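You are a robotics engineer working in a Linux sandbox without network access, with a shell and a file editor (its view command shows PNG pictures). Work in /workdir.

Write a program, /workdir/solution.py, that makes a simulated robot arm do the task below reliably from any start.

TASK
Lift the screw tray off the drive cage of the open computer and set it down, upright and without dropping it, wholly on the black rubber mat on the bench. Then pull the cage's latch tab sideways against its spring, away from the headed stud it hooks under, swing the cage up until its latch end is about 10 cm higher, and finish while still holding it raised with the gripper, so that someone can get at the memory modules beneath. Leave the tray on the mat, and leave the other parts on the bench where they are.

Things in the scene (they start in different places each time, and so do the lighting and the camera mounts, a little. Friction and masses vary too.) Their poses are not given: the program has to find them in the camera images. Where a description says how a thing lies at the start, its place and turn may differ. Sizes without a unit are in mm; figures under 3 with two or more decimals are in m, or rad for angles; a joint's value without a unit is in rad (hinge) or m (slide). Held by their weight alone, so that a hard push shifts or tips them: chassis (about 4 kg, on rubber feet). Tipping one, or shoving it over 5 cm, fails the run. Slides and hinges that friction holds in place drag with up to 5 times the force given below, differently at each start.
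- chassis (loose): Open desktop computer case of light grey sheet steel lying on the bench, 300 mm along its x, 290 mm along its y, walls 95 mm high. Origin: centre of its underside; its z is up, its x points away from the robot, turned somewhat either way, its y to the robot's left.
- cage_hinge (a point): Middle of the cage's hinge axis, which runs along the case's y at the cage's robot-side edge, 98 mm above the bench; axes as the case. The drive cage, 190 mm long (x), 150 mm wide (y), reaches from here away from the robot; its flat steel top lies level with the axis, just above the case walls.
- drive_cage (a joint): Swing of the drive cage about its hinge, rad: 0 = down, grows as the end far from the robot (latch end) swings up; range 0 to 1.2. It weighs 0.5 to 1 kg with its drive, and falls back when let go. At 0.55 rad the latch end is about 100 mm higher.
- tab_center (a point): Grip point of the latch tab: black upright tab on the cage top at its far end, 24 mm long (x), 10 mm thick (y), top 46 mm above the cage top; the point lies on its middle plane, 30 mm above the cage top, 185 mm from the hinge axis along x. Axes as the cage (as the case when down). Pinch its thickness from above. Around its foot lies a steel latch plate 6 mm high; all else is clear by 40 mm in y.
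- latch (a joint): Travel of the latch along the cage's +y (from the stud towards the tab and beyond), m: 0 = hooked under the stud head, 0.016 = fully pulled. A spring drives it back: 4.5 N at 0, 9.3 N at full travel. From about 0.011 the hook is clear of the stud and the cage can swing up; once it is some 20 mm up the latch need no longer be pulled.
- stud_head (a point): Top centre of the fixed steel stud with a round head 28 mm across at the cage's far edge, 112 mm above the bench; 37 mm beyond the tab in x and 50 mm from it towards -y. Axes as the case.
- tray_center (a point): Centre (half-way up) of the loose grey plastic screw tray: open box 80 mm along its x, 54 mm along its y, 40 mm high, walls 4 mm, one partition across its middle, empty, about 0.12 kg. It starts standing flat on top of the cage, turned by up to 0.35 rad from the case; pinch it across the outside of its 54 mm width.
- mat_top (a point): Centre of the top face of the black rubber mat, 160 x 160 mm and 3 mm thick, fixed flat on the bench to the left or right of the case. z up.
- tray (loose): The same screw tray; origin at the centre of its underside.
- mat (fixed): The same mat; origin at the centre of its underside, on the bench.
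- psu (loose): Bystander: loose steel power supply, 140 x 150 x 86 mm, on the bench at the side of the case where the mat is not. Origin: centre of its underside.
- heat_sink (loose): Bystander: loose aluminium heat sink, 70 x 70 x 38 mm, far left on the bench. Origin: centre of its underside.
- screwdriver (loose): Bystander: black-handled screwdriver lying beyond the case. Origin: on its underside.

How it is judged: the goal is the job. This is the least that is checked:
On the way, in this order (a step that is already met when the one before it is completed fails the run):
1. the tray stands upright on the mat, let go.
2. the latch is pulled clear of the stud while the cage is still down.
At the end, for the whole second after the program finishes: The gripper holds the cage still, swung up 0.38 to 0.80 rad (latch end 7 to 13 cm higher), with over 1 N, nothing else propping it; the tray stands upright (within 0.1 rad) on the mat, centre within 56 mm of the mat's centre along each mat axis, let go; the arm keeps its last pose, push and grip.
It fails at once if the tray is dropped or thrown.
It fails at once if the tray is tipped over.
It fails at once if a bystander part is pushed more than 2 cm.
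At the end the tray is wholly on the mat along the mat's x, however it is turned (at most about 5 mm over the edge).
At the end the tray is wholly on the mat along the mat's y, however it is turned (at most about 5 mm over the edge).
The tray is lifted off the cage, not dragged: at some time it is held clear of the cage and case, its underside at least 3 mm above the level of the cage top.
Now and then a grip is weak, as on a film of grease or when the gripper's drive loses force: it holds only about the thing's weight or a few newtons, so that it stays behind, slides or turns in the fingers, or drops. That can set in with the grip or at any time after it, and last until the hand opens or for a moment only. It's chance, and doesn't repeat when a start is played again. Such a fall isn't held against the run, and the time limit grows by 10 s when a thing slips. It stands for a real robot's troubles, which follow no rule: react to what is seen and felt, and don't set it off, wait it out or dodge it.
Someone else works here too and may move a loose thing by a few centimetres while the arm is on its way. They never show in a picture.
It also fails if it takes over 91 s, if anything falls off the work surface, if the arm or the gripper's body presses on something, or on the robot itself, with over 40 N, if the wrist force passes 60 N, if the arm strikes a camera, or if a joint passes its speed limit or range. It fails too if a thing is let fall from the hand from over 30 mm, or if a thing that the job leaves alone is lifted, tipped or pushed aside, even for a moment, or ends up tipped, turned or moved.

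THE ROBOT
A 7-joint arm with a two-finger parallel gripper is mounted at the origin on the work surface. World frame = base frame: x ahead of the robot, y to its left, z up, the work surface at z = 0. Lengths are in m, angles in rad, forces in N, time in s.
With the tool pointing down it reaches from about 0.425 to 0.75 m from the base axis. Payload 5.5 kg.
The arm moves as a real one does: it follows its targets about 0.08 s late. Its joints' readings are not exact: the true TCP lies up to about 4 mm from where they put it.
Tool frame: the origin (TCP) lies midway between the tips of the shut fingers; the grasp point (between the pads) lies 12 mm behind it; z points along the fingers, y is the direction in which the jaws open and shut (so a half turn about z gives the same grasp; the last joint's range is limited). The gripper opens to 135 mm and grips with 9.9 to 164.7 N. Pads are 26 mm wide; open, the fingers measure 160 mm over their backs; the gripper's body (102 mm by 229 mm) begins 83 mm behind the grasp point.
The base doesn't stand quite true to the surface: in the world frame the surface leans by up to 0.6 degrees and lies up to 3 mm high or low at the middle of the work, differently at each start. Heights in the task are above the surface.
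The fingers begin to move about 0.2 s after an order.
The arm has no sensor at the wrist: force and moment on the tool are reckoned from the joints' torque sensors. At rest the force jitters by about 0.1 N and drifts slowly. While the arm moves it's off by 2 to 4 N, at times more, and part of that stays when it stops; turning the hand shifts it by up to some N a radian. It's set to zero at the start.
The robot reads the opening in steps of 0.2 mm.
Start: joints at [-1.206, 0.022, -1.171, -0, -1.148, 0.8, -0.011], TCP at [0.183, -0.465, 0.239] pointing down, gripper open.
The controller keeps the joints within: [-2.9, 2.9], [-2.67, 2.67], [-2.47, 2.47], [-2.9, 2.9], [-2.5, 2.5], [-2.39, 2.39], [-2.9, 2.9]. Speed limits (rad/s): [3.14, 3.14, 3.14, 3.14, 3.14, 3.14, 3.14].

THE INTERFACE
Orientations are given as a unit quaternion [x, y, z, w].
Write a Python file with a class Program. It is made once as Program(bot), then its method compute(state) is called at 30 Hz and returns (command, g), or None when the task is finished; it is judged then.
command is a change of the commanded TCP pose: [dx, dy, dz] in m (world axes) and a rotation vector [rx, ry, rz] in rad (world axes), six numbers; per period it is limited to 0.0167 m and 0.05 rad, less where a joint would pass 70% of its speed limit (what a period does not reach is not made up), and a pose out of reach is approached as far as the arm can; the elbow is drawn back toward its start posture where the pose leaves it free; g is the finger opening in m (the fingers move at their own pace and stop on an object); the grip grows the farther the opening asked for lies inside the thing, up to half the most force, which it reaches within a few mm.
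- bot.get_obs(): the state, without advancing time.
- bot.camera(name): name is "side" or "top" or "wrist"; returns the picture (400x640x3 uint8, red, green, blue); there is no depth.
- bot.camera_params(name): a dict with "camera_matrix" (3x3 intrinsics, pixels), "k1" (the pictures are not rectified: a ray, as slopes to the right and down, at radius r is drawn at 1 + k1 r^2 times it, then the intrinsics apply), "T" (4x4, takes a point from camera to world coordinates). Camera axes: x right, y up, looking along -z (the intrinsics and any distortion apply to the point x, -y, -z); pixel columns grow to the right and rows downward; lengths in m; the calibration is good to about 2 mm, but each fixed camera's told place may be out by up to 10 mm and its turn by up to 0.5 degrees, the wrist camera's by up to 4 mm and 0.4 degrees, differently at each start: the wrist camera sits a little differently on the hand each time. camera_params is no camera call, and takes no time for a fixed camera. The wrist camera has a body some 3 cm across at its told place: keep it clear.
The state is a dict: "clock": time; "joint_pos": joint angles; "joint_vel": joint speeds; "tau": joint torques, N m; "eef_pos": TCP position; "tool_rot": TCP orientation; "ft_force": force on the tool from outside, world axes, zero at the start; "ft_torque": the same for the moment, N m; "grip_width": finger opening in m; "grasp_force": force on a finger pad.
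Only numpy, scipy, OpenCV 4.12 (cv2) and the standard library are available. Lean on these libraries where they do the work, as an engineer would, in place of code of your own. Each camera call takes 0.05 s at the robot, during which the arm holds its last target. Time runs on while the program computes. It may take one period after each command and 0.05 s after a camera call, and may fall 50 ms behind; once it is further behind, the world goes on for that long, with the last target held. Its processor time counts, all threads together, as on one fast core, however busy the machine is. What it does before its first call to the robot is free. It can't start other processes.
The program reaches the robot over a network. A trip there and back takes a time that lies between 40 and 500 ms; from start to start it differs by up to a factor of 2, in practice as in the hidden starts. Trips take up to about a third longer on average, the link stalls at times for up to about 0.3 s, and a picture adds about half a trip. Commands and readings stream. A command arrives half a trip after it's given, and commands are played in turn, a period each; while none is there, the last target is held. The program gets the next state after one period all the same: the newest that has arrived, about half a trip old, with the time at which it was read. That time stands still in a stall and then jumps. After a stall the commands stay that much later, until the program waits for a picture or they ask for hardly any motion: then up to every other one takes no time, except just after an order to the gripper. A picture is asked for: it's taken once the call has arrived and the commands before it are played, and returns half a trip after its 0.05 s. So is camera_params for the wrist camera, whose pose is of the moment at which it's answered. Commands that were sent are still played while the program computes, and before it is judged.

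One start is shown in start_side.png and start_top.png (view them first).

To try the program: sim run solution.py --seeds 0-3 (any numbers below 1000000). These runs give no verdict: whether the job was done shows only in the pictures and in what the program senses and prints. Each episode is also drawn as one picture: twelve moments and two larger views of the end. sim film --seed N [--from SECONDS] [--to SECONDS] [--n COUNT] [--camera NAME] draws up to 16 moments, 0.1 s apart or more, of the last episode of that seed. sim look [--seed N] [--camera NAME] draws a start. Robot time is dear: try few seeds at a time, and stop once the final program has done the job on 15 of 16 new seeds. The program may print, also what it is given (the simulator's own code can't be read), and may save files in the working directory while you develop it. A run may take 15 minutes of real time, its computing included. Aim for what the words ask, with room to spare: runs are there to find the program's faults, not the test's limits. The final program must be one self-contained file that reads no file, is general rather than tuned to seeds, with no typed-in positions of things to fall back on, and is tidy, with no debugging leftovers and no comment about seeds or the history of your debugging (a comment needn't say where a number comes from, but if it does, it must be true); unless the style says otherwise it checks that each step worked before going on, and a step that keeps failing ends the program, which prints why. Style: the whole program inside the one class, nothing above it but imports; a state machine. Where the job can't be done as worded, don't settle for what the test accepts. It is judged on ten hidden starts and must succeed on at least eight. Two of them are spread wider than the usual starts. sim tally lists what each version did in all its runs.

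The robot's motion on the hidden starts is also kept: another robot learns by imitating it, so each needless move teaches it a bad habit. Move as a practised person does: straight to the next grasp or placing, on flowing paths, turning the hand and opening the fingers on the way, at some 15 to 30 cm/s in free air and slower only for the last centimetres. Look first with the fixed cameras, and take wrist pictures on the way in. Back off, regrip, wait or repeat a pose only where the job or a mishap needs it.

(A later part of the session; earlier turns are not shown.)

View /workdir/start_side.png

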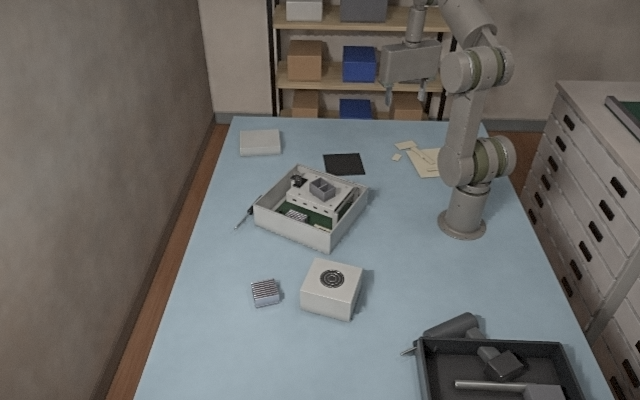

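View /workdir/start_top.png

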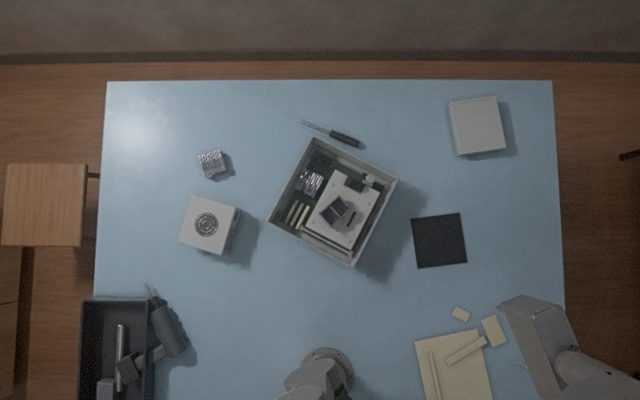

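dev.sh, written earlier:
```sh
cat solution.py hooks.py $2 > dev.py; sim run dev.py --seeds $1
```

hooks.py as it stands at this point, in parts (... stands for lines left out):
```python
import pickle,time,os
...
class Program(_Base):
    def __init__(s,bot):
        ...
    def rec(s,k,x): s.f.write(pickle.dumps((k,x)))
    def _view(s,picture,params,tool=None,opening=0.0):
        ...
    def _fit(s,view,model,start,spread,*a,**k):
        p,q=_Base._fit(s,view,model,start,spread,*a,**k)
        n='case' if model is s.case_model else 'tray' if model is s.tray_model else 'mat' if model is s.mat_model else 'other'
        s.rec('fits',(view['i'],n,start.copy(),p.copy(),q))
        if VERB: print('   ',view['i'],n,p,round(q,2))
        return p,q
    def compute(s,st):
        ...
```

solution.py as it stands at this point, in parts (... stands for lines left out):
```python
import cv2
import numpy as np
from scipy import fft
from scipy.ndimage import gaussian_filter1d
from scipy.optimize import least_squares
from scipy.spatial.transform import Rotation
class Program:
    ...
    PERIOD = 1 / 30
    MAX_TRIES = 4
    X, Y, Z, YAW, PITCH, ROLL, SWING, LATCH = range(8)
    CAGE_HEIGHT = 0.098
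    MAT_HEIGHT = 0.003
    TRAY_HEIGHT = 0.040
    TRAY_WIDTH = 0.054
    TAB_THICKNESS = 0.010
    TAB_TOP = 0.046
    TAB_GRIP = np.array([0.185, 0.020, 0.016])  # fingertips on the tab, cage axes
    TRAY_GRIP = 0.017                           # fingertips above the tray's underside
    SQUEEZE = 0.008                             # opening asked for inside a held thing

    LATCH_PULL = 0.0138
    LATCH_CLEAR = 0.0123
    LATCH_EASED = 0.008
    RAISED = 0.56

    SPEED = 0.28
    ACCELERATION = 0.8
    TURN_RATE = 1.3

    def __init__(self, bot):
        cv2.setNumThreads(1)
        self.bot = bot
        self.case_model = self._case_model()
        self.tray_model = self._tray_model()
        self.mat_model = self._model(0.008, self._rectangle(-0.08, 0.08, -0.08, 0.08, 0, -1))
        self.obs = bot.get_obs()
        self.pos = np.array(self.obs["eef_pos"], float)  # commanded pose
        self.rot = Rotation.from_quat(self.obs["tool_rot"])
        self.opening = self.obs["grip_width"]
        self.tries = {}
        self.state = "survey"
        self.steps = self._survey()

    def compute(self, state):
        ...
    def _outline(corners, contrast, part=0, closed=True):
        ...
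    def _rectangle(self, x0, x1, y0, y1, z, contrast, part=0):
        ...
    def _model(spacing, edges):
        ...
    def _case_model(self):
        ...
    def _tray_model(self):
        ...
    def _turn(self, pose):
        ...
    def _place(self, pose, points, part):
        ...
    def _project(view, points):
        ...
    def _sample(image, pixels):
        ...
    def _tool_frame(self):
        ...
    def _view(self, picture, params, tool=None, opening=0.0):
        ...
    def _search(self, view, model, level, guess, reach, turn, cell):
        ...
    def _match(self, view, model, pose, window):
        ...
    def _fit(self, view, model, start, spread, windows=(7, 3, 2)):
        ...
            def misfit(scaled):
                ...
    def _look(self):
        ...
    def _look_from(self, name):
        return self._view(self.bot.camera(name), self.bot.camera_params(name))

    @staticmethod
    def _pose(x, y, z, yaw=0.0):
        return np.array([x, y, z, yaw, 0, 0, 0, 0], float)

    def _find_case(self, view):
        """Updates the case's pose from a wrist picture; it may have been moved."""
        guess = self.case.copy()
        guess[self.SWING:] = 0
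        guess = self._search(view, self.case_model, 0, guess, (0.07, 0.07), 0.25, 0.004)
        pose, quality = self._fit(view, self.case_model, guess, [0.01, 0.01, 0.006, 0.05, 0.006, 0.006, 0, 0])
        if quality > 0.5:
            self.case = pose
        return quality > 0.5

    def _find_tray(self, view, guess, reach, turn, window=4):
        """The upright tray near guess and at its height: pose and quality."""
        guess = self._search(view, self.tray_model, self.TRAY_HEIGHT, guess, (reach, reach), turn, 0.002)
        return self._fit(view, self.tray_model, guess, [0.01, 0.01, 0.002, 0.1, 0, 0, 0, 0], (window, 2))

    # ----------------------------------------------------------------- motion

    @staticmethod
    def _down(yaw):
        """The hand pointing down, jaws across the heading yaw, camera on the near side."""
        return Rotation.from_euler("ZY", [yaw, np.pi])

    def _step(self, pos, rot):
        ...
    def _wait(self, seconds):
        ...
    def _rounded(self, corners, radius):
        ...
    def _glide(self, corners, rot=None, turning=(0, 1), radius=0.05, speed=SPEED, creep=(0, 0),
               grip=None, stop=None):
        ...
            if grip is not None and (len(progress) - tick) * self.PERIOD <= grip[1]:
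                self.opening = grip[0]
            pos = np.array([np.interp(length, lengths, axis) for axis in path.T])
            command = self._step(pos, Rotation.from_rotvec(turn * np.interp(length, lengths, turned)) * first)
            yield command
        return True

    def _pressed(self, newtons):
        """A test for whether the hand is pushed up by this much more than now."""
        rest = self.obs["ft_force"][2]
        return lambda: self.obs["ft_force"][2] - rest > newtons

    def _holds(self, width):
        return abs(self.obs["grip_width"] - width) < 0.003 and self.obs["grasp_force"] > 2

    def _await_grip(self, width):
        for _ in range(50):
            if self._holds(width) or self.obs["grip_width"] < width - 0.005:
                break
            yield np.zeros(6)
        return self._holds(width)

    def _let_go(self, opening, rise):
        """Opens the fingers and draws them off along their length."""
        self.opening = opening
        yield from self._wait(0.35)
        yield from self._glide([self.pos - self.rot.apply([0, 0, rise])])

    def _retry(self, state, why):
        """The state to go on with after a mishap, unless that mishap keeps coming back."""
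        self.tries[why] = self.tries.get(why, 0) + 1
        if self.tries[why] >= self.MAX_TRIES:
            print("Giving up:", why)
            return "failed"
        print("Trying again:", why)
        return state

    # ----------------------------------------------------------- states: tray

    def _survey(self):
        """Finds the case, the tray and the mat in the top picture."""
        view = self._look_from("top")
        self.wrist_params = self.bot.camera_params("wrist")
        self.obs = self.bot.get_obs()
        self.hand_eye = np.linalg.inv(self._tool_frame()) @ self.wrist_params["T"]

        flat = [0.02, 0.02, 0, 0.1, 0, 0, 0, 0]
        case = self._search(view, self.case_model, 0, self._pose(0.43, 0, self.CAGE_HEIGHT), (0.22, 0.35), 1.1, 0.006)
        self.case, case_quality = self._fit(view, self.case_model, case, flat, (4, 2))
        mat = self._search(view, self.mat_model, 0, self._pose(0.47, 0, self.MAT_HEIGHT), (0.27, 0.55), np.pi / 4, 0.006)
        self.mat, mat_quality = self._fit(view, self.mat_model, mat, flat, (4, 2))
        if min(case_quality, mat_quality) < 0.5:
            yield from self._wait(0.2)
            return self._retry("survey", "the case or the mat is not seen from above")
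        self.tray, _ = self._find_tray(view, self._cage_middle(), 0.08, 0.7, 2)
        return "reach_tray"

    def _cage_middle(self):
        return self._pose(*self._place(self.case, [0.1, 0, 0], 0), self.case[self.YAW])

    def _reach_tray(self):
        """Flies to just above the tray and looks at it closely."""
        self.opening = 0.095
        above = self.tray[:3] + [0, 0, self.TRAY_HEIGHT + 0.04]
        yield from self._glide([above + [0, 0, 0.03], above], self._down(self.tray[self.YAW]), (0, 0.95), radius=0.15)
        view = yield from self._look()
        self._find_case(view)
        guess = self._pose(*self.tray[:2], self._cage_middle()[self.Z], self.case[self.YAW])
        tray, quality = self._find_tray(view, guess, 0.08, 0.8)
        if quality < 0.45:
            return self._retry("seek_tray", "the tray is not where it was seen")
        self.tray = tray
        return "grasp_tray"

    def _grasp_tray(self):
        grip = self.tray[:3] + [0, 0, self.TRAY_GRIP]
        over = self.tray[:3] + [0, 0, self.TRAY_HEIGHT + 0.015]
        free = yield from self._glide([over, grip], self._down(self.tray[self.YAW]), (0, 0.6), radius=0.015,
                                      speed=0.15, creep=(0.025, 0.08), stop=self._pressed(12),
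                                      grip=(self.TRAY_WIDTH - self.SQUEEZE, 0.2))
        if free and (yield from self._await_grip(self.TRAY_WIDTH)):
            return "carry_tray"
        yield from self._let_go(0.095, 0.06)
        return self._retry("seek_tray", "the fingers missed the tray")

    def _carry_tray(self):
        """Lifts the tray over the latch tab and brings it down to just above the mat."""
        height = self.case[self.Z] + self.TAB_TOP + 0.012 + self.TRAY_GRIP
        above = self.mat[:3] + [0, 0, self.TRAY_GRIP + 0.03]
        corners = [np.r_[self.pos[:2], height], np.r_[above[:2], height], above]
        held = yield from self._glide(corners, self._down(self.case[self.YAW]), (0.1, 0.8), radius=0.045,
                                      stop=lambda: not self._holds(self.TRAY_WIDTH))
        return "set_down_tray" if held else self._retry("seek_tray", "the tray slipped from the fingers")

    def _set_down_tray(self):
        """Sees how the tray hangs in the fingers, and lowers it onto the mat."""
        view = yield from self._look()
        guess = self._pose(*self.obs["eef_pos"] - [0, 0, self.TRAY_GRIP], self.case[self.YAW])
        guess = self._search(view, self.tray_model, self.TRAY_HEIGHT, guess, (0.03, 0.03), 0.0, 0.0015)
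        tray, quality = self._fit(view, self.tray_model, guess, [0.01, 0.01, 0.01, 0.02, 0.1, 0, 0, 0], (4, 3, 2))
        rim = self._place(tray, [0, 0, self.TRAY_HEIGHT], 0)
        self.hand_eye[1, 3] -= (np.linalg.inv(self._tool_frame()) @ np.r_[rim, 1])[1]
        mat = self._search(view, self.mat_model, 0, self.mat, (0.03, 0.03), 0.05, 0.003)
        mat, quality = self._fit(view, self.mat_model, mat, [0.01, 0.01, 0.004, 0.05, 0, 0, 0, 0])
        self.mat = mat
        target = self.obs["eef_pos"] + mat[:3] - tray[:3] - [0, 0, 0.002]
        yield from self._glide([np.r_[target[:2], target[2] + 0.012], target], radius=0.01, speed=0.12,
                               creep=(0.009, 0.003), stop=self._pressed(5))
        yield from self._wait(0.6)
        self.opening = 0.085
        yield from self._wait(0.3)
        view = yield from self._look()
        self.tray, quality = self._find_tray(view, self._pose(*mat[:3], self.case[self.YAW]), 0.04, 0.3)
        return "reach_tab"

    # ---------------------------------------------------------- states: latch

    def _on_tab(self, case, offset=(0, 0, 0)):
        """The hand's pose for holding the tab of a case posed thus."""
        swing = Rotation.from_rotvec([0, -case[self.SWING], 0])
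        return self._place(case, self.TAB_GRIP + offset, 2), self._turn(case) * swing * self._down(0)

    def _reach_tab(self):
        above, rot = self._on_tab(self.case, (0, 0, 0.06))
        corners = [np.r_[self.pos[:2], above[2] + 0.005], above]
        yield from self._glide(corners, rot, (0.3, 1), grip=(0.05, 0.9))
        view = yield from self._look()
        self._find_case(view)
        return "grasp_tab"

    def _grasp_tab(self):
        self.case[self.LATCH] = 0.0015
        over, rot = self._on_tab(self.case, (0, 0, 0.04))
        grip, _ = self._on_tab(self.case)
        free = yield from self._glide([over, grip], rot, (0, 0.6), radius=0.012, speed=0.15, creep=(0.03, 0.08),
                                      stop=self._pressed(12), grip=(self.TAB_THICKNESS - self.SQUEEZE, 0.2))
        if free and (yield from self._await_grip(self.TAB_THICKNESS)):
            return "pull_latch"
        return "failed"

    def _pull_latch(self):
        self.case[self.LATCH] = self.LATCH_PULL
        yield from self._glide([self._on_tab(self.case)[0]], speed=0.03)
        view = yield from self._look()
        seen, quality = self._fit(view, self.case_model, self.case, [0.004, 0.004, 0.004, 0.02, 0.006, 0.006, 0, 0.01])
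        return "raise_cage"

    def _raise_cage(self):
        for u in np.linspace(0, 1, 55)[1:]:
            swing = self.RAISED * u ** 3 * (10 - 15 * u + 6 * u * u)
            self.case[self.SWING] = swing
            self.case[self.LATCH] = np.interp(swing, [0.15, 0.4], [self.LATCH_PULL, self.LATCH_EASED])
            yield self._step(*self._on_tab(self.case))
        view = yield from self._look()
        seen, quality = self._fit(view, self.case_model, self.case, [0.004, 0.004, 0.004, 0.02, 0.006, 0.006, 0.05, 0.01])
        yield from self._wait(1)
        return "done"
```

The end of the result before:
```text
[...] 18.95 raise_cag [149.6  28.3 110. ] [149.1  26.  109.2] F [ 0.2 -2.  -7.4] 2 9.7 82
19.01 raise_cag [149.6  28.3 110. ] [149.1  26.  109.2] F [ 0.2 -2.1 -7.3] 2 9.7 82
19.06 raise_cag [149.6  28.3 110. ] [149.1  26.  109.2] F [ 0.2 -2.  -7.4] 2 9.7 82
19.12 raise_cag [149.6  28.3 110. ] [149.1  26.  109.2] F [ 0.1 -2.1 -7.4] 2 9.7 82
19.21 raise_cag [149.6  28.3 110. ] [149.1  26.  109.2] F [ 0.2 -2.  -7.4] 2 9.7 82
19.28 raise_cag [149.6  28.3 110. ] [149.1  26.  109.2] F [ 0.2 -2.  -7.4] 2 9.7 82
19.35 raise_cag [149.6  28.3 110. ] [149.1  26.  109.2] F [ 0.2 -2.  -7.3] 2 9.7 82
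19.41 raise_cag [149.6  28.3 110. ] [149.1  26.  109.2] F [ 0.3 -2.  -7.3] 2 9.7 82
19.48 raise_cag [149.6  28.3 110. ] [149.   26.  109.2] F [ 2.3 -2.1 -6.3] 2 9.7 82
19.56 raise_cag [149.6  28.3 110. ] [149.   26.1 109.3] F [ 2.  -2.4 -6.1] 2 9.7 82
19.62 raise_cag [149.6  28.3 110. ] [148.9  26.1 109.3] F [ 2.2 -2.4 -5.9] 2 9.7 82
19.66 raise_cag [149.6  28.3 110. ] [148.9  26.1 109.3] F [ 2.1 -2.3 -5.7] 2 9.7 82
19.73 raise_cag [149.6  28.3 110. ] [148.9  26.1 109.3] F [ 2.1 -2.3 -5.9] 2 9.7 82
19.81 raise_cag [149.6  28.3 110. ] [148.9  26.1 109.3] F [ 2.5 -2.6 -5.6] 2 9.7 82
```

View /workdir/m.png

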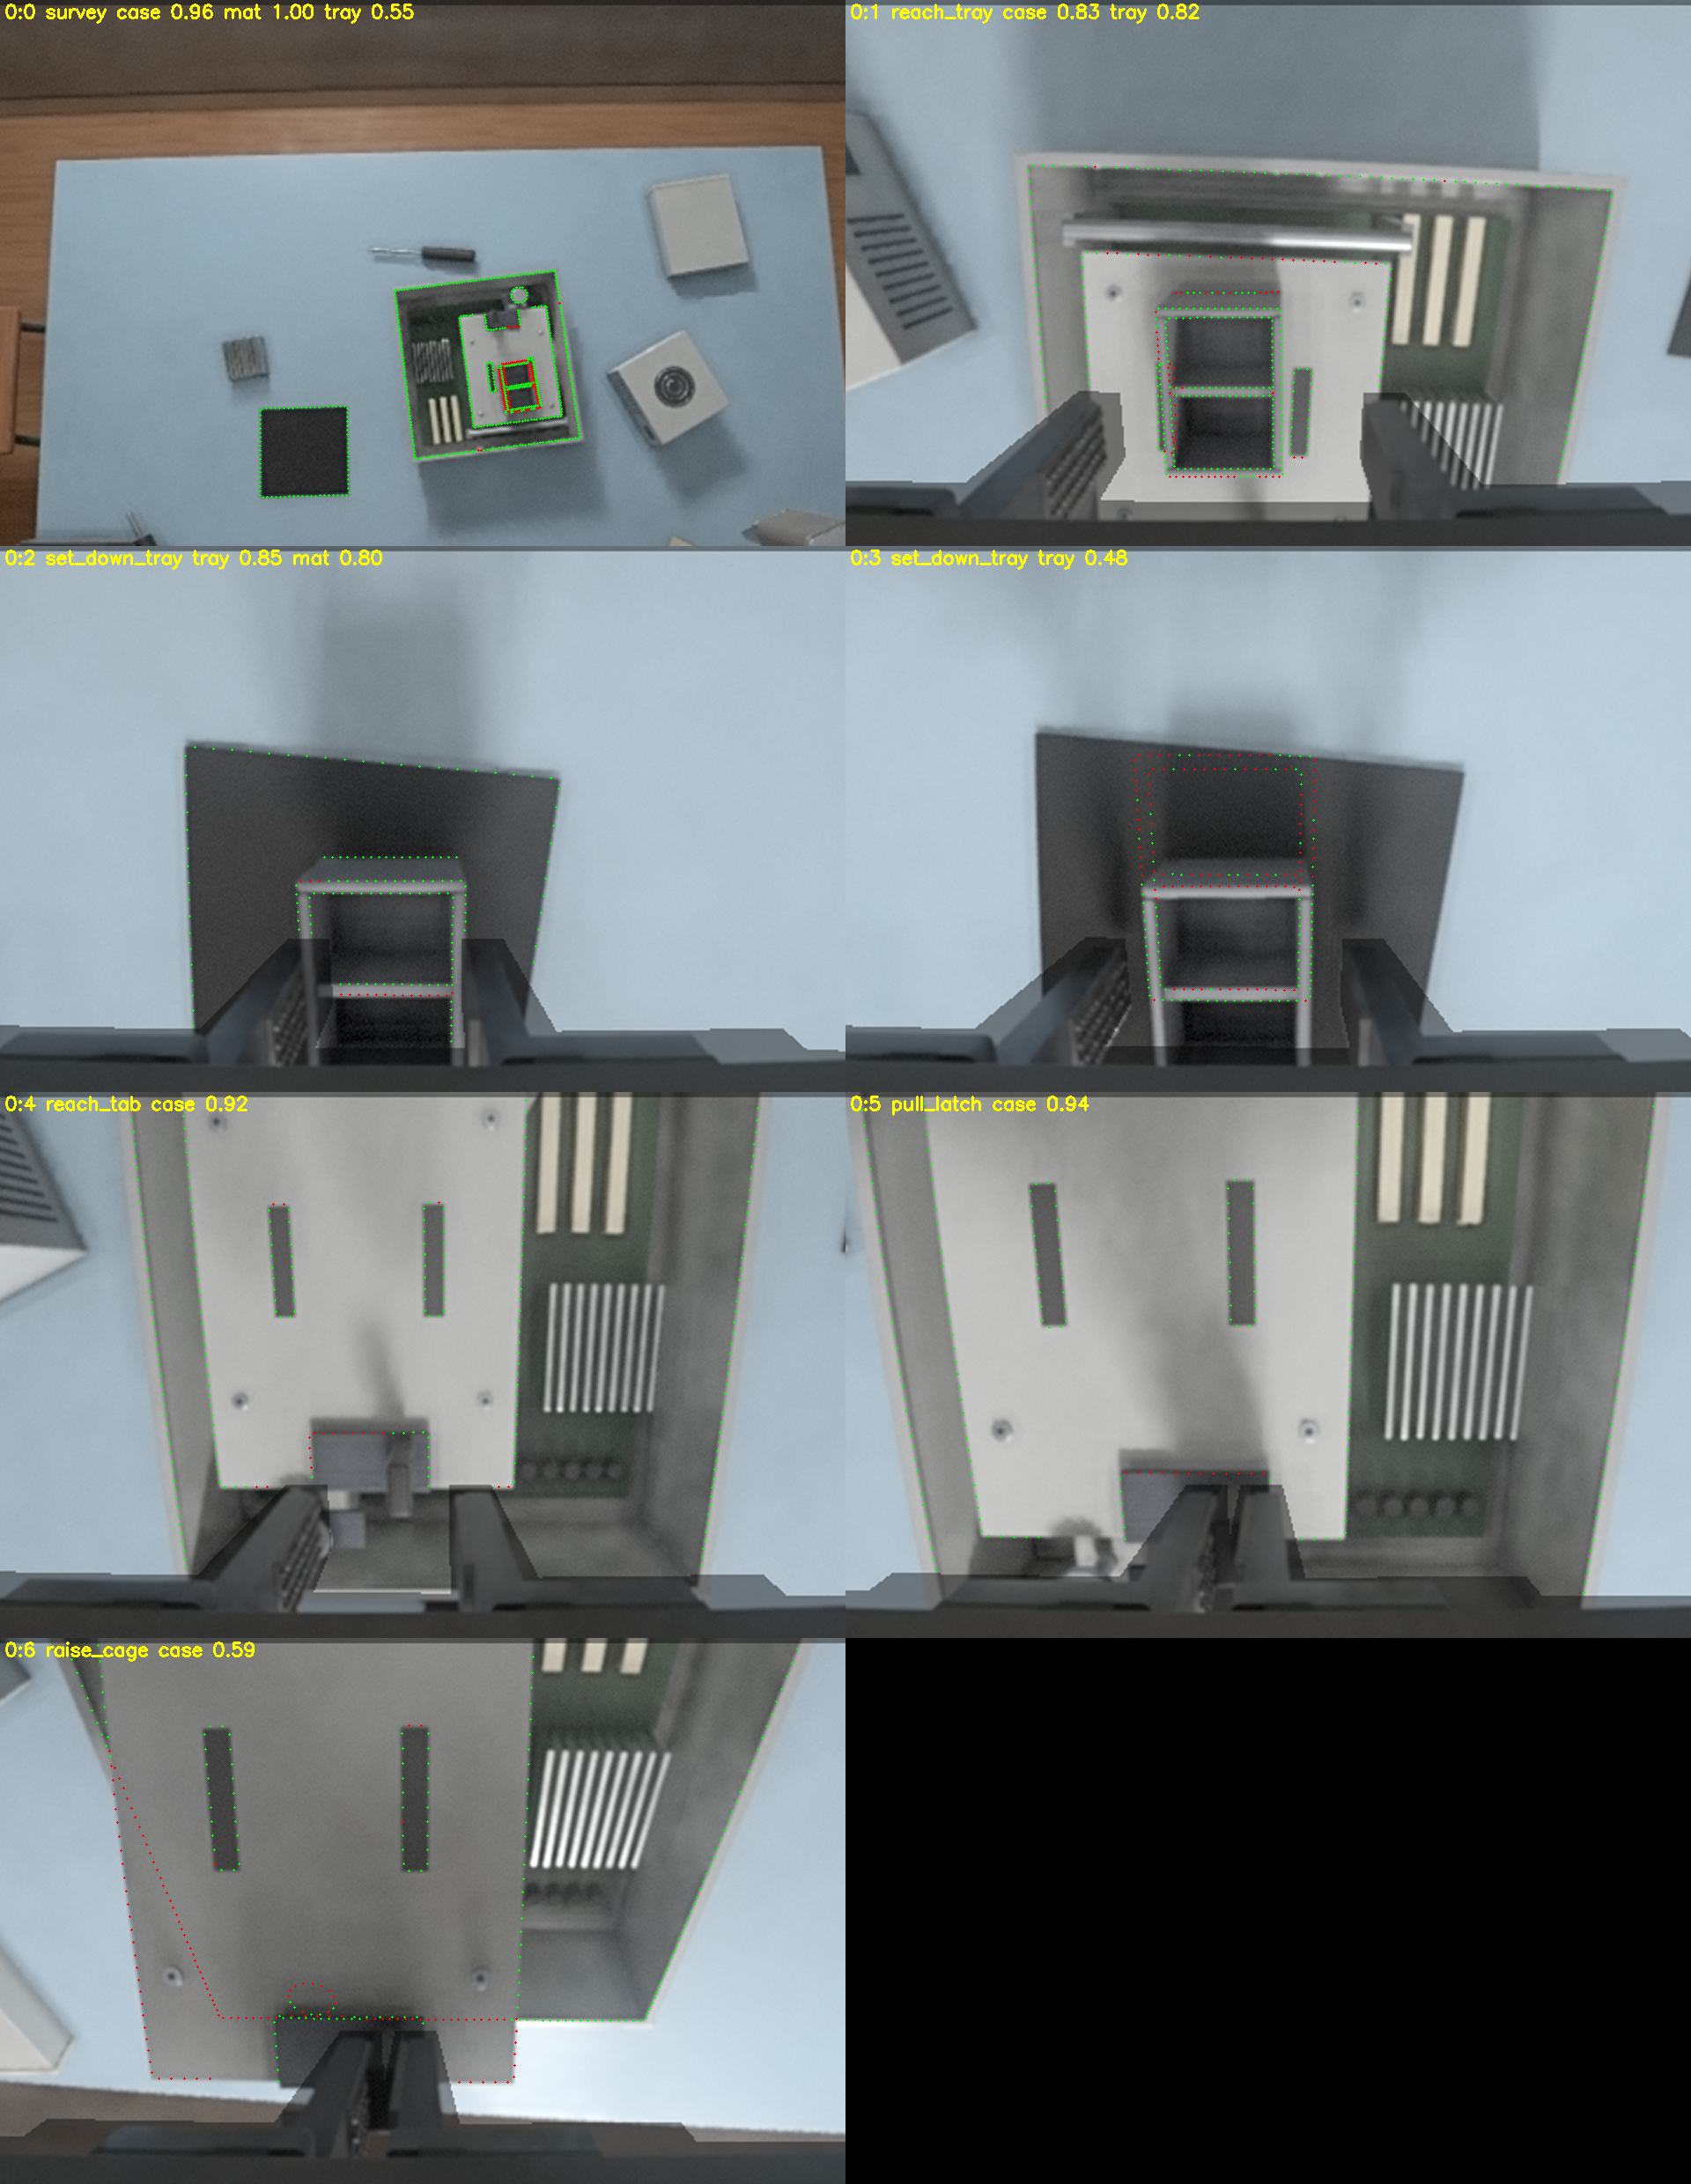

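```bash
cd /workdir; python3 - <<'E'
s=open('solution.py').read()
a=s.index("    def _find_case");
s=s[:a]+'''    def _best_fit(self, view, model, starts, spread, windows=(7, 3, 2)):
        return max((self._fit(view, model, start, spread, windows) for start in starts), key=lambda fit: fit[1])

    def _changed(self, pose, index, change):
        pose = pose.copy()
        pose[index] += change
        return pose

    def _find_case(self, view):
        """Updates the case's pose from a wrist picture; it may have been moved."""
        guess = self.case.copy()
        guess[self.PITCH:] = 0
        guess = self._search(view, self.case_model, 0, guess, (0.08, 0.08), 0.3, 0.004)
        starts, spread = [guess], [0.01, 0.01, 0.006, 0.05, 0.006, 0.006, 0, 0]
        if self.unlatched:  # a cage that fell back may rest with its hook on the stud
            starts.append(self._changed(guess, self.SWING, 0.06))
            spread[self.SWING:] = 0.03, 0.003
        pose, quality = self._best_fit(view, self.case_model, starts, spread)
        if quality > self.GOOD_FIT:
            self.case = pose
        return quality > self.GOOD_FIT

    def _find_tray(self, view, guess, reach, turn, window=4):
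        """The upright tray near guess and at its height: pose and quality."""
        guess = self._search(view, self.tray_model, self.TRAY_HEIGHT, guess, (reach, reach), turn, 0.002)
        # The two compartments look alike, so the match may be out by one of them.
        starts = [np.r_[self._place(guess, [x, 0, 0], 0), guess[3:]] for x in (0, -0.038, 0.038)]
        return self._best_fit(view, self.tray_model, starts, [0.01, 0.01, 0.001, 0.1, 0, 0, 0, 0], (window, 2))

    def _find_held_tray(self, view):
        """The tray in the fingers, where it may have slid or turned: pose and quality."""
        guess = self._pose(*self.obs["eef_pos"] - [0, 0, self.TRAY_GRIP], self.case[self.YAW])
        guess = self._search(view, self.tray_model, self.TRAY_HEIGHT, guess, (0.015, 0.015), 0, 0.0015)
        fit = self._fit(view, self.tray_model, guess, [0.01, 0.01, 0.005, 0.01, 0, 0, 0, 0], (4, 3, 2))
        if fit[1] > 0.7:
            return fit
        starts = []
        for slid in (0, 0.008, 0.016):
            for pitch in (0, -0.2, 0.2):
                start = self._changed(guess, self.PITCH, pitch)
                start[:3] = self.obs["eef_pos"] - self._turn(start).apply([0, 0, self.TRAY_GRIP + slid])
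                starts.append(start)
        moved = self._best_fit(view, self.tray_model, starts, [0.01, 0.004, 0.006, 0.01, 0.1, 0, 0, 0], (6, 3, 2))
        return moved if moved[1] > fit[1] + 0.05 else fit

    def _in_tool(self, point):
        tool = self._tool_frame()
        return (point - tool[:3, 3]) @ tool[:3, :3]

'''+s[s.index("    # ----------------------------------------------------------------- motion"):]
a=s.index("    def _pressed")
s=s[:a]+'''    def _pressed(self, newtons):
        """A test for whether the hand is pushed up by this much more than now."""
        rest = self.obs["ft_force"][2]
        return lambda: self.obs["ft_force"][2] - rest > newtons

    def _spans(self, width):
        return abs(self.obs["grip_width"] - width) < 0.003

    def _grips(self, width):
        return self._spans(width) and self.obs["grasp_force"] > self.FIRM_GRIP

    def _pinch(self, grip, rot, clearance, width):
        """Comes down on grip from clearance above it and shuts the fingers on a thing
        of this width. Returns whether it is firmly held."""
        if not (yield from self._glide([grip - rot.apply([0, 0, clearance]), grip], rot, (0, 0.6), radius=0.012,
                                       speed=0.15, creep=(0.025, 0.08), stop=self._pressed(12),
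                                       grip=(width - self.SQUEEZE, 0.1))):
            return False
        for _ in range(50):
            if self._grips(width) or self.obs["grip_width"] < width - 0.005:
                break
            yield np.zeros(6)
        return self._grips(width)

    def _open(self, opening):
        self.opening = opening
        yield from self._wait(0.27)

    def _rise_to(self, target):
        """Corners of a path to target that first rises to its height, if need be."""
        return [np.r_[self.pos[:2], target[2]], target] if self.pos[2] < target[2] - 0.005 else [target]

    def _retry(self, state, why):
        """The state to go on with after a mishap, unless that mishap keeps coming back."""
        self.tries[why] = self.tries.get(why, 0) + 1
        if self.tries[why] >= self.MAX_TRIES:
            return self._give_up(why)
        print("Recovering:", why)
        return state

    @staticmethod
    def _give_up(why):
        print("Giving up:", why)
        return "failed"

    # ----------------------------------------------------------- states: tray

    def _survey(self):
        """Finds the case, the tray and the mat in the top picture."""
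        view = self._look_from("top")
        self.wrist_params = self.bot.camera_params("wrist")
        self.obs = self.bot.get_obs()
        self.hand_eye = np.linalg.inv(self._tool_frame()) @ self.wrist_params["T"]

        flat = [0.02, 0.02, 0, 0.1, 0, 0, 0, 0]
        ahead = self._pose(0.47, 0, self.CAGE_HEIGHT)  # the searches cover the arm's reach
        case = self._search(view, self.case_model, 0, ahead, (0.25, 0.4), 1.2, 0.006)
        self.case, case_quality = self._fit(view, self.case_model, case, flat, (4, 2))
        ahead[self.Z] = self.MAT_HEIGHT
        mat = self._search(view, self.mat_model, 0, ahead, (0.27, 0.6), np.pi / 4, 0.006)
        self.mat, mat_quality = self._fit(view, self.mat_model, mat, flat, (4, 2))
        if min(case_quality, mat_quality) < self.GOOD_FIT:
            yield from self._wait(0.2)
            return self._retry("survey", "the case or the mat is not seen from above")
        self.tray, _ = self._find_tray(view, self._cage_middle(), 0.07, 0.7, 2)
        return "reach_tray"

    def _cage_middle(self):
        return self._pose(*self._place(self.case, [0.1, 0, 0], 0), self.case[self.YAW])

    def _over_tray(self):
        return np.r_[self.tray[:2], self.case[self.Z] + self.TRAY_HEIGHT + 0.035]

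    def _reach_tray(self):
        """Flies to just above the tray and looks at it closely."""
        self.opening = self.TRAY_OPENING
        yield from self._glide([self._over_tray() + [0, 0, 0.03], self._over_tray()],
                               self._down(self.tray[self.YAW]), (0, 0.95), radius=0.15)
        view = yield from self._look()
        self._find_case(view)
        tray, quality = self._find_tray(view, self._cage_middle(), 0.09, 0.9)
        if quality < self.GOOD_FIT:
            return self._retry("seek_tray", "the tray is not where it was seen")
        self.tray = tray
        return "grasp_tray"

    def _seek_tray(self):
        """After a mishap: looks for the tray on the cage and the bench, from above
        where it was last, and failing that with the fixed cameras."""
        yield from self._open(self.TRAY_OPENING)
        yield from self._glide(self._rise_to(self._over_tray() + [0, 0, 0.02]), radius=0.01)
        for camera in ("wrist", "side", "top"):
            near = camera == "wrist"
            view = (yield from self._look()) if near else self._look_from(camera)
            if near:
                self._find_case(view)
            bench = self._pose(*self.tray[:2], self.mat[self.Z] - self.MAT_HEIGHT / 2, self.case[self.YAW])
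            tray, quality = max((self._find_tray(view, guess, reach, np.pi / 2, 4 if near else 2)
                                 for guess, reach in ((self._cage_middle(), 0.1), (bench, 0.15 if near else 0.22))),
                                key=lambda fit: fit[1])
            if quality > self.GOOD_FIT + 0.1:
                self.tray = tray
                if not near:
                    break
                return "reach_tab" if self._on_mat(tray) else "grasp_tray"
        return self._retry("seek_tray", "no upright tray is seen near the hand")

    def _on_mat(self, tray):
        corners = self._place(tray, [(x, y, 0) for x in (-0.04, 0.04) for y in (-0.027, 0.027)], 0)
        on_mat = self._turn(self.mat).inv().apply(corners - self.mat[:3])
        return np.abs(on_mat[:, :2]).max() < 0.07 and np.abs(on_mat[:, 2]).max() < 0.015

    def _grasp_tray(self):
        clearance = self.TRAY_HEIGHT - self.TRAY_GRIP + 0.015
        if self.tray[self.Z] < self.case[self.Z] - 0.03:  # on the bench: mind the case's walls
            self.opening = self.TRAY_WIDTH + 0.016
            clearance = self.pos[2] - self.tray[self.Z] - self.TRAY_GRIP - 0.01
            backs = self._place(self.tray, [(x, y, 0) for x in (-0.013, 0.013) for y in (-0.052, 0.052)], 0)
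            from_middle = self._turn(self.case).inv().apply(backs - self.case[:3])[:, :2] - [0.115, 0.04]
            if (np.abs(from_middle) < [0.15, 0.145]).all(1).any():
                return self._give_up("the tray lies where the fingers cannot get at it")
        grip = self.tray[:3] + [0, 0, self.TRAY_GRIP]
        if (yield from self._pinch(grip, self._down(self.tray[self.YAW]), clearance, self.TRAY_WIDTH)):
            return "carry_tray"
        return self._retry("seek_tray", "no firm grip on the tray")

    def _tray_slipped(self):
        self.tray[:2] = self.slip_place[:2]
        return self._retry("seek_tray", "the tray slipped from the fingers")

    def _tray_gone(self):
        self.slip_place = self.obs["eef_pos"]
        return not self._spans(self.TRAY_WIDTH)

    def _carry_tray(self):
        """Lifts the tray higher than the latch tab and brings it to just above the mat."""
        height = self.case[self.Z] + self.TAB_TOP + 0.012 + self.TRAY_GRIP
        above = self.mat[:3] + [0, 0, self.TRAY_GRIP + 0.03]
        corners = [np.r_[self.pos[:2], height], np.r_[above[:2], height], above]
        held = yield from self._glide(corners, self._down(self.case[self.YAW]), (0.1, 0.8), radius=0.045,
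                                      stop=self._tray_gone)
        return "set_down_tray" if held else self._tray_slipped()

    def _set_down_tray(self):
        """Sees how the tray hangs in the fingers, and lowers it until it touches the mat."""
        view = yield from self._look()
        if self._tray_gone():
            return self._tray_slipped()
        mat = self._search(view, self.mat_model, 0, self.mat, (0.035, 0.035), 0.05, 0.003)
        mat, quality = self._fit(view, self.mat_model, mat, [0.01, 0.01, 0.004, 0.03, 0, 0, 0, 0])
        if quality > self.GOOD_FIT:
            self.mat = mat
        tray, quality = self._find_held_tray(view)
        if quality > self.GOOD_FIT:
            # The tray is centred between the fingers, which shows how the camera sits on the hand.
            self.hand_eye[1, 3] -= self._in_tool(self._place(tray, [0, 0, self.TRAY_HEIGHT], 0))[1]
        else:
            tray = self._pose(*self.obs["eef_pos"] - [0, 0, self.TRAY_GRIP], self.case[self.YAW])
        self.tray = self._pose(*self.mat[:3], tray[self.YAW])
        upright = self._turn(self.tray) * self._turn(tray).inv()
        target = self.tray[:3] + upright.apply(self.obs["eef_pos"] - tray[:3])

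        # Held lightly, the tray gives way in the fingers instead of being pressed into the mat.
        self.opening = self.obs["grip_width"] - self.LIGHT_SQUEEZE
        touched = self._pressed(5)
        yield from self._glide([target + [0, 0, 0.012], target + [0, 0, 0.006]], upright * self.rot, (0, 0.7),
                               radius=0.01, speed=0.12, creep=(0.003, 0.015), stop=touched)
        while not touched() and self.pos[2] > target[2] - 0.008:
            yield self._step(self.pos - [0, 0, 0.004 * self.PERIOD], self.rot)
        yield from self._wait(0.4)
        return "release_tray"

    def _release_tray(self):
        yield from self._open(self.TRAY_WIDTH + 0.03)
        view = yield from self._look()
        tray, quality = self._find_tray(view, self.tray, 0.015, 0.1)
        if quality > self.GOOD_FIT and self._on_mat(tray) and self.obs["grip_width"] > self.TRAY_WIDTH + 0.003:
            return "reach_tab"
        return self._retry("seek_tray", "the tray is not seen standing on the mat")

    # ----------------------------------------------------------- states: cage

    def _on_tab(self, case):
        """The hand's pose for holding the tab of a case posed thus."""
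        swing = Rotation.from_rotvec([0, -case[self.SWING], 0])
        return self._place(case, self.TAB_GRIP, 2), self._turn(case) * swing * self._down(0)

    def _reach_tab(self):
        """Flies to just above the latch tab and looks at the cage closely."""
        self.case[self.SWING:] = 0
        grip, rot = self._on_tab(self.case)
        above = grip + [0, 0, 0.07 if self.unlatched else 0.06]
        yield from self._glide(self._rise_to(above), rot, (0.3, 1), radius=0.02 if self.unlatched else 0.05,
                               grip=(self.TAB_OPENING, 0.9))
        view = yield from self._look()
        return "grasp_tab" if self._find_case(view) else self._retry("seek_case", "the cage is not seen")

    def _seek_case(self):
        """After a mishap: finds the case anew with the side camera."""
        view = self._look_from("side")
        guess = self._search(view, self.case_model, 0, self.case, (0.1, 0.1), 0.4, 0.005)
        case, quality = self._fit(view, self.case_model, guess, [0.02, 0.02, 0, 0.1, 0, 0, 0, 0], (4, 2))
        if quality > self.GOOD_FIT:
            self.case = case
        yield from self._wait(0.1)
        return "reach_tab"

    def _grasp_tab(self):
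        self.case[self.LATCH] += 0.002  # shutting on the tab must not push it against its stop
        if (yield from self._pinch(*self._on_tab(self.case), 0.04, self.TAB_THICKNESS)):
            return "pull_latch"
        return self._retry("release_tab", "no firm grip on the tab")

    def _release_tab(self):
        yield from self._open(self.TAB_OPENING)
        yield from self._wait(0.1)
        return "reach_tab"

    def _see_cage(self, view, swings=(0,)):
        """The held cage: its pose, the fit's quality, and the tab in the tool frame."""
        start = self.case.copy()
        start[self.LATCH] -= self.ARM_GIVE
        starts = [self._changed(start, self.SWING, swing) for swing in swings]
        seen, quality = self._best_fit(view, self.cage_model, starts, [0.003, 0.003, 0.003, 0.01, 0, 0, 0.01, 0.005])
        return seen, quality, self._in_tool(self._place(seen, self.TAB_GRIP, 2))

    def _pull_latch(self):
        """Pulls the tab aside, and sees that the latch has come clear of the stud."""
        self.unlatched = True
        self.case[self.LATCH] = self.LATCH_PULL + self.ARM_GIVE
        for _ in range(3):
            yield from self._glide([self._on_tab(self.case)[0]], speed=0.035)
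            view = yield from self._look()
            seen, quality, self.tab_in_hand = self._see_cage(view)
            if not self._grips(self.TAB_THICKNESS) or quality < self.GOOD_FIT:
                break
            if seen[self.LATCH] > self.LATCH_CLEAR:
                return "raise_cage"
            self.case[self.LATCH] += min(self.LATCH_PULL - seen[self.LATCH], 0.004)
        return self._retry("release_tab", "the latch did not come clear")

    def _swing(self, end, stop):
        """Swings the hand about the hinge. High up, the latch is eased to mid-travel so
        that it is clear of both its stops. Returns False if stop() cut the move short."""
        start = self.case[self.SWING]
        count = round((0.5 + 2.2 * abs(end - start)) / self.PERIOD)
        for u in np.arange(1, count + 1) / count:
            if stop():
                return False
            self.case[self.SWING] = start + (end - start) * u ** 3 * (10 - 15 * u + 6 * u * u)
            self.case[self.LATCH] = np.interp(self.case[self.SWING], [0.2, 0.45], [self.pulled, self.LATCH_EASED])
            yield self._step(*self._on_tab(self.case))
        return True

    def _raise_cage(self):
        """Swings the cage up, and sees that it has not slid in the fingers."""
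        self.lowered, self.pulled = self.case[self.SWING:]
        rest = self.obs["ft_force"]

        def caught():
            return (self.obs["ft_force"] - rest) @ self._tool_frame()[:3, 2] > 20

        if not (yield from self._swing(self.RAISED, lambda: caught() or not self._grips(self.TAB_THICKNESS))):
            return self._retry("lower_cage", "the cage is caught" if caught() else "the grip on the tab gave way")
        view = yield from self._look()
        _, quality, tab = self._see_cage(view, (0, -0.05, -0.1))
        slid = tab[2] - self.tab_in_hand[2] if quality > self.GOOD_FIT else 0
        if slid < 0.004 and self._grips(self.TAB_THICKNESS):
            return "done"
        self.lowered += max(slid, 0) / self.TAB_GRIP[0]
        return self._retry("lower_cage", "the tab slid in the fingers")

    def _lower_cage(self):
        """After a mishap: takes the cage back down, if it is still in the fingers."""
        if self.lowered < self.case[self.SWING]:
            pressed = self._pressed(16)
            yield from self._swing(self.lowered + 0.005,
                                   lambda: pressed() or self.obs["grip_width"] < self.TAB_THICKNESS - 0.003)
        return "release_tab"
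'''
s=s.replace('''    LATCH_PULL = 0.0138
    LATCH_CLEAR = 0.0123
    LATCH_EASED = 0.008
''','''    LIGHT_SQUEEZE = 0.0002
    FIRM_GRIP = 20
    TRAY_OPENING = 0.095
    TAB_OPENING = 0.05
    GOOD_FIT = 0.5

    LATCH_PULL = 0.014
    LATCH_CLEAR = 0.0123
    LATCH_EASED = 0.010
    ARM_GIVE = 0.002                            # the arm yields this much to the latch spring
''')
s=s.replace('''        self.tray_model =''','''        self.cage_model = {key: column[self.case_model["part"] > 0] for key, column in self.case_model.items()}
        self.tray_model =''',1).replace('''        self.tries = {}
''','''        self.tries = {}
        self.unlatched = False
''')
open('solution.py','w').write(s)
E
sed -i "s/else 'other'/else 'cage'/" hooks.py
sh dev.sh 2-5
```

```text
seed 2: ran (43.28 s, 0.37 s of it while the program computed)
  peaks (forces smoothed over 0.04 s; joint_speed as a share of its limit): {'wrist_N': 49.35, 'joint_speed': 0.22}
  printed:
    record 1
        0 case [ 0.45   -0.0377  0.098  -0.6142  0.      0.      0.      0.    ] 0.92
        0 mat [ 0.426  -0.4442  0.003  -0.1064  0.      0.      0.      0.    ] 1.0
        0 tray [ 0.5087 -0.0884  0.0978  0.2326  0.      0.      0.      0.    ] 0.62
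        0 tray [ 0.4704 -0.0936  0.098   0.1435  0.      0.      0.      0.    ] 0.49
        0 tray [ 0.5471 -0.0829  0.098   0.2414  0.      0.      0.      0.    ] 0.41
    0.69 reach_tray
        1 case [ 0.4385 -0.0384  0.0929 -0.6205 -0.0108  0.0236  0.      0.    ] 0.68
        1 tray [ 0.5001 -0.0927  0.0922  0.3593  0.      0.      0.      0.    ] 0.75
        1 tray [ 0.4628 -0.1036  0.0915  0.266   0.      0.      0.      0.    ] 0.27
        1 tray [ 0.534  -0.0803  0.0915  0.3436  0.      0.      0.      0.    ] 0.49
    3.88 grasp_tray
    5.64 carry_tray
    7.93 set_down_tray
        2 mat [ 0.417  -0.4466  0.002  -0.1094  0.      0.      0.      0.    ] 0.73
        2 tray [ 0.426  -0.4423  0.0387 -0.6238  0.      0.      0.      0.    ] 0.9
    12.51 release_tray
        3 tray [ 0.4166 -0.4479  0.0006 -0.6192  0.      0.      0.      0.    ] 0.83
        3 tray [ 0.3828 -0.4238  0.0013 -0.6224  0.      0.      0.      0.    ] 0.46
        3 tray [ 0.4447 -0.4673  0.0025 -0.6193  0.      0.      0.      0.    ] 0.7
    13.32 reach_tab
        4 case [ 0.4398 -0.0393  0.0983 -0.6167  0.0088  0.0022  0.      0.    ] 0.81
    16.43 grasp_tab
    18.08 pull_latch
        5 cage [ 0.4387 -0.0418  0.098  -0.6141  0.0088  0.0022  0.0043  0.0169] 0.96
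    19.33 raise_cage
    Recovering: the cage is caught
    20.07 lower_cage
    20.97 release_tab
    21.30 reach_tab
        6 case [ 0.4388 -0.0411  0.1002 -0.6167  0.0045  0.0036  0.0038  0.0002] 0.82
        6 case [ 0.4388 -0.0411  0.1001 -0.6168  0.0041  0.0035  0.0038  0.0002] 0.82
    22.81 grasp_tab
    24.45 pull_latch
        7 cage [ 0.4389 -0.0416  0.0981 -0.6147  0.0045  0.0036  0.0001  0.0114] 0.94
        8 cage [ 0.4387 -0.0418  0.0981 -0.6144  0.0045  0.0036  0.0002  0.017 ] 0.96
    26.59 raise_cage
    Recovering: the cage is caught
    27.36 lower_cage
    28.27 release_tab
    28.56 reach_tab
        9 case [ 0.4385 -0.041   0.0992 -0.6158  0.0077  0.0032  0.0055 -0.    ] 0.83
        9 case [ 0.4357 -0.0426  0.0944 -0.5806  0.0122  0.0424  0.0912  0.0005] 0.5
    30.02 grasp_tab
    32.00 pull_latch
        10 cage [ 0.4389 -0.0415  0.0982 -0.6142  0.0077  0.0032  0.0024  0.0119] 0.95
        11 cage [ 0.4388 -0.0416  0.098  -0.6137  0.0077  0.0032  0.003   0.017 ] 0.96
    34.18 raise_cage
    Recovering: the cage is caught
    35.00 lower_cage
    35.95 release_tab
    36.35 reach_tab
        12 case [ 0.439  -0.0404  0.1002 -0.6156  0.0056  0.0038  0.0039  0.0009] 0.83
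        12 case [ 0.439  -0.0404  0.1002 -0.6157  0.0056  0.0039  0.0037  0.0001] 0.82
    37.88 grasp_tab
    39.57 pull_latch
        13 cage [ 0.4389 -0.0415  0.0982 -0.6141  0.0056  0.0038  0.0003  0.0169] 0.96
    40.78 raise_cage
    Giving up: the cage is caught
    41.55 failed
seed 3: ran (37.13 s, 0.29 s of it while the program computed)
  peaks (forces smoothed over 0.04 s; joint_speed as a share of its limit): {'wrist_N': 35.5, 'joint_speed': 0.27}
  printed:
    record 1
        0 case [ 0.4356  0.0055  0.098  -0.0933  0.      0.      0.      0.    ] 0.9
        0 mat [ 0.5135 -0.3992  0.003   0.0034  0.      0.      0.      0.    ] 1.0
        0 tray [ 0.5262  0.0266 -0.0061 -0.2757  0.      0.      0.      0.    ] 0.88
        0 tray [ 0.4793  0.0359  0.0977 -0.2689  0.      0.      0.      0.    ] 0.61
        0 tray [ 0.5532  0.0166  0.0977 -0.2704  0.      0.      0.      0.    ] 0.44
    0.60 reach_tray
        1 case [ 0.4304  0.0102  0.0962 -0.0951 -0.0138 -0.0093  0.      0.    ] 0.86
        1 tray [ 0.5121  0.0307  0.0932 -0.2825  0.      0.      0.      0.    ] 0.74
        1 tray [ 0.4738  0.0425  0.0968 -0.2805  0.      0.      0.      0.    ] 0.4
        1 tray [ 0.5473  0.0206  0.0935 -0.2811  0.      0.      0.      0.    ] 0.42
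    4.03 grasp_tray
    5.72 carry_tray
    8.28 set_down_tray
        2 mat [ 0.5081 -0.3944  0.0036  0.0034  0.      0.      0.      0.    ] 0.72
        2 tray [ 0.5128 -0.399   0.0394 -0.0822  0.      0.      0.      0.    ] 0.95
    12.50 release_tray
        3 tray [ 0.5075 -0.396   0.0025 -0.0888  0.      0.      0.      0.    ] 0.83
        3 tray [ 0.4668 -0.3921  0.0025 -0.0985  0.      0.      0.      0.    ] 0.51
        3 tray [ 0.5425 -0.3992  0.0027 -0.0875  0.      0.      0.      0.    ] 0.75
    13.28 reach_tab
        4 case [ 0.4303  0.0085  0.0986 -0.0942 -0.004  -0.0081  0.      0.    ] 0.8
    16.49 grasp_tab
    18.07 pull_latch
        5 cage [ 0.43    0.0089  0.0985 -0.0921 -0.004  -0.0081  0.0008  0.0114] 0.93
        6 cage [ 0.43    0.009   0.0985 -0.093  -0.004  -0.0081 -0.0005  0.014 ] 0.89
    20.05 raise_cage
    Recovering: the cage is caught
    20.68 lower_cage
    21.46 release_tab
    21.85 reach_tab
        7 case [ 0.4293  0.0088  0.0987 -0.0929 -0.0042 -0.0055  0.0049  0.0007] 0.77
        7 case [ 0.4293  0.0088  0.0988 -0.093  -0.004  -0.0057  0.0043 -0.0001] 0.76
    23.19 grasp_tab
    24.81 pull_latch
        8 cage [ 0.4297  0.0091  0.0984 -0.0923 -0.0042 -0.0055  0.0016  0.015 ] 0.91
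    25.95 raise_cage
    Recovering: the cage is caught
    27.11 lower_cage
    28.73 release_tab
    29.02 reach_tab
        9 case [ 0.4292  0.0094  0.0986 -0.0923 -0.0034 -0.005   0.0053 -0.0001] 0.76
        9 case [ 0.429   0.0089  0.0981 -0.0892  0.0043  0.004   0.0185 -0.0001] 0.73
    30.46 grasp_tab
    32.19 pull_latch
        10 cage [ 0.4298  0.0092  0.0984 -0.0918 -0.0034 -0.005   0.0041  0.0154] 0.94
    33.33 raise_cage
        11 cage [ 0.4287  0.0082  0.0953 -0.0922 -0.0034 -0.005   0.5595  0.0113] 0.8
        11 cage [ 0.4287  0.0082  0.0955 -0.0923 -0.0034 -0.005   0.5586  0.0113] 0.82
        11 cage [ 0.4287  0.0082  0.0954 -0.0922 -0.0034 -0.005   0.5592  0.0113] 0.82
    35.68 done
seed 4: ran (26.86 s, 0.42 s of it while the program computed)
  peaks (forces smoothed over 0.04 s; joint_speed as a share of its limit): {'wrist_N': 33.05, 'joint_speed': 0.31}
  printed:
    record 1
        0 case [0.4632 0.0598 0.098  0.0683 0.     0.     0.     0.    ] 0.94
        0 mat [ 0.3939  0.3953  0.003  -0.0164  0.      0.      0.      0.    ] 1.0
        0 tray [0.5683 0.061  0.0367 0.5759 0.     0.     0.     0.    ] 0.67
        0 tray [0.5288 0.0373 0.0977 0.572  0.     0.     0.     0.    ] 0.44
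        0 tray [0.5928 0.0799 0.0979 0.5391 0.     0.     0.     0.    ] 0.45
    0.53 reach_tray
        1 case [0.466  0.0553 0.0972 0.0778 0.002  0.0029 0.     0.    ] 0.71
        1 tray [0.5632 0.0551 0.0967 0.5581 0.     0.     0.     0.    ] 0.69
        1 tray [0.53   0.0344 0.0944 0.5606 0.     0.     0.     0.    ] 0.37
        1 tray [0.5944 0.0745 0.0956 0.5548 0.     0.     0.     0.    ] 0.48
    3.97 grasp_tray
    5.57 carry_tray
    7.95 set_down_tray
        2 mat [ 0.3946  0.3914 -0.0005 -0.0018  0.      0.      0.      0.    ] 0.83
        2 tray [0.3929 0.3955 0.0387 0.0736 0.     0.     0.     0.    ] 0.72
    9.98 release_tray
        3 tray [0.3956 0.3909 0.001  0.0741 0.     0.     0.     0.    ] 0.51
        3 tray [0.3556 0.3885 0.0022 0.0654 0.     0.     0.     0.    ] 0.54
        3 tray [ 0.4327  0.3932 -0.0009  0.0763  0.      0.      0.      0.    ] 0.56
    Recovering: the tray is not seen standing on the mat
    10.72 seek_tray
        4 case [ 0.4123  0.1297  0.0874 -0.0937 -0.0006 -0.0063  0.      0.    ] 0.28
        4 tray [ 0.4653  0.1598  0.1027 -1.4866  0.      0.      0.      0.    ] 0.47
        4 tray [ 0.4647  0.1924  0.0967 -1.4802  0.      0.      0.      0.    ] 0.39
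        4 tray [ 0.4709  0.1163  0.0971 -1.4855  0.      0.      0.      0.    ] 0.41
        4 tray [0.3947 0.3913 0.0043 0.078  0.     0.     0.     0.    ] 0.91
        4 tray [ 0.3582  0.3886 -0.0024  0.0819  0.      0.      0.      0.    ] 0.45
        4 tray [0.4314 0.3946 0.0118 0.0964 0.     0.     0.     0.    ] 0.41
    12.57 reach_tab
        5 case [ 0.4657  0.0555  0.1001  0.0837  0.0166 -0.003   0.      0.    ] 0.79
    15.12 grasp_tab
    16.63 pull_latch
        6 cage [ 0.4652  0.0546  0.1006  0.0818  0.0166 -0.003   0.0061  0.0159] 0.93
    17.64 raise_cage
    Recovering: the cage is caught
    18.26 lower_cage
    19.06 release_tab
    19.39 reach_tab
        7 case [ 0.4649  0.0551  0.1007  0.0822  0.0134 -0.0045  0.0039 -0.0002] 0.82
        7 case [ 0.4649  0.0551  0.1006  0.082   0.0131 -0.0035  0.0046 -0.0001] 0.82
    20.62 grasp_tab
    22.18 pull_latch
        8 cage [ 0.4655  0.0546  0.1005  0.0817  0.0131 -0.0035  0.0035  0.0167] 0.91
    23.24 raise_cage
        9 cage [ 0.467   0.0544  0.099   0.0835  0.0131 -0.0035  0.5615  0.0117] 0.83
        9 cage [ 0.4668  0.0543  0.0983  0.0836  0.0131 -0.0035  0.5676  0.0119] 0.83
        9 cage [ 0.4663  0.0542  0.0985  0.0841  0.0131 -0.0035  0.5615  0.0116] 0.79
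    25.44 done
seed 5: ran (24.2 s, 0.45 s of it while the program computed)
  peaks (forces smoothed over 0.04 s; joint_speed as a share of its limit): {'wrist_N': 11.57, 'joint_speed': 0.41}
  printed:
    record 1
        0 case [ 0.4642 -0.1083  0.098  -0.2968  0.      0.      0.      0.    ] 0.95
        0 mat [ 0.4472 -0.3961  0.003  -0.0875  0.      0.      0.      0.    ] 0.82
        0 tray [ 0.5383 -0.1852  0.0978 -0.2674  0.      0.      0.      0.    ] 0.52
        0 tray [ 0.5022 -0.1746  0.098  -0.2997  0.      0.      0.      0.    ] 0.4
        0 tray [ 0.5749 -0.1958  0.0984 -0.3149  0.      0.      0.      0.    ] 0.48
    0.67 reach_tray
        1 case [ 0.4604 -0.1088  0.0942 -0.292   0.0049  0.0095  0.      0.    ] 0.79
        1 tray [ 0.5333 -0.1883  0.0914 -0.3094  0.      0.      0.      0.    ] 0.46
        1 tray [ 0.4953 -0.1764  0.0929 -0.2879  0.      0.      0.      0.    ] 0.3
        1 tray [ 0.5703 -0.1991  0.0918 -0.2846  0.      0.      0.      0.    ] 0.34
    Recovering: the tray is not where it was seen
    3.49 seek_tray
        2 case [ 0.466  -0.1103  0.0977 -0.2902  0.008   0.001   0.      0.    ] 0.55
        2 tray [ 0.5569 -0.1631  0.0898  1.2242  0.      0.      0.      0.    ] 0.72
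        2 tray [ 0.5438 -0.1993  0.089   1.2132  0.      0.      0.      0.    ] 0.44
        2 tray [ 0.5702 -0.1274  0.0877  1.2379  0.      0.      0.      0.    ] 0.42
        2 tray [ 0.5849 -0.1944 -0.0003 -0.3131  0.      0.      0.      0.    ] 0.44
        2 tray [ 0.5496 -0.1832  0.0013 -0.3216  0.      0.      0.      0.    ] 0.33
        2 tray [ 0.6172 -0.2051  0.0095 -0.3707  0.      0.      0.      0.    ] 0.29
    4.70 grasp_tray
    7.31 carry_tray
    9.47 set_down_tray
        3 mat [ 0.4435 -0.4015  0.003  -0.0862  0.      0.      0.      0.    ] 0.73
        3 tray [ 0.4442 -0.3929  0.0389 -0.2924  0.      0.      0.      0.    ] 0.89
    14.65 release_tray
        4 tray [ 0.4426 -0.4038 -0.001  -0.2957  0.      0.      0.      0.    ] 0.87
        4 tray [ 0.4035 -0.3921 -0.0009 -0.2853  0.      0.      0.      0.    ] 0.49
        4 tray [ 0.4758 -0.414  -0.0001 -0.3036  0.      0.      0.      0.    ] 0.65
    15.48 reach_tab
        5 case [ 0.4602 -0.1098  0.0968 -0.2909  0.0105  0.0043  0.      0.    ] 0.88
    18.08 grasp_tab
    19.56 pull_latch
        6 cage [ 0.4598 -0.1102  0.0965 -0.2903  0.0105  0.0043  0.0029  0.0127] 0.94
    20.53 raise_cage
        7 cage [ 0.4607 -0.111   0.0928 -0.2898  0.0105  0.0043  0.5742  0.0105] 0.75
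        7 cage [ 0.4607 -0.1109  0.0926 -0.2903  0.0105  0.0043  0.5766  0.0106] 0.74
        7 cage [ 0.4607 -0.1109  0.0925 -0.2904  0.0105  0.0043  0.5773  0.0106] 0.74
    22.74 done
seed 2 drawn, picture: /workdir/pics/film_8_2.png
seed 3 drawn, picture: /workdir/pics/film_8_3.png
seed 4 drawn, picture: /workdir/pics/film_8_4.png
seed 5 drawn, picture: /workdir/pics/film_8_5.png
4 run
```

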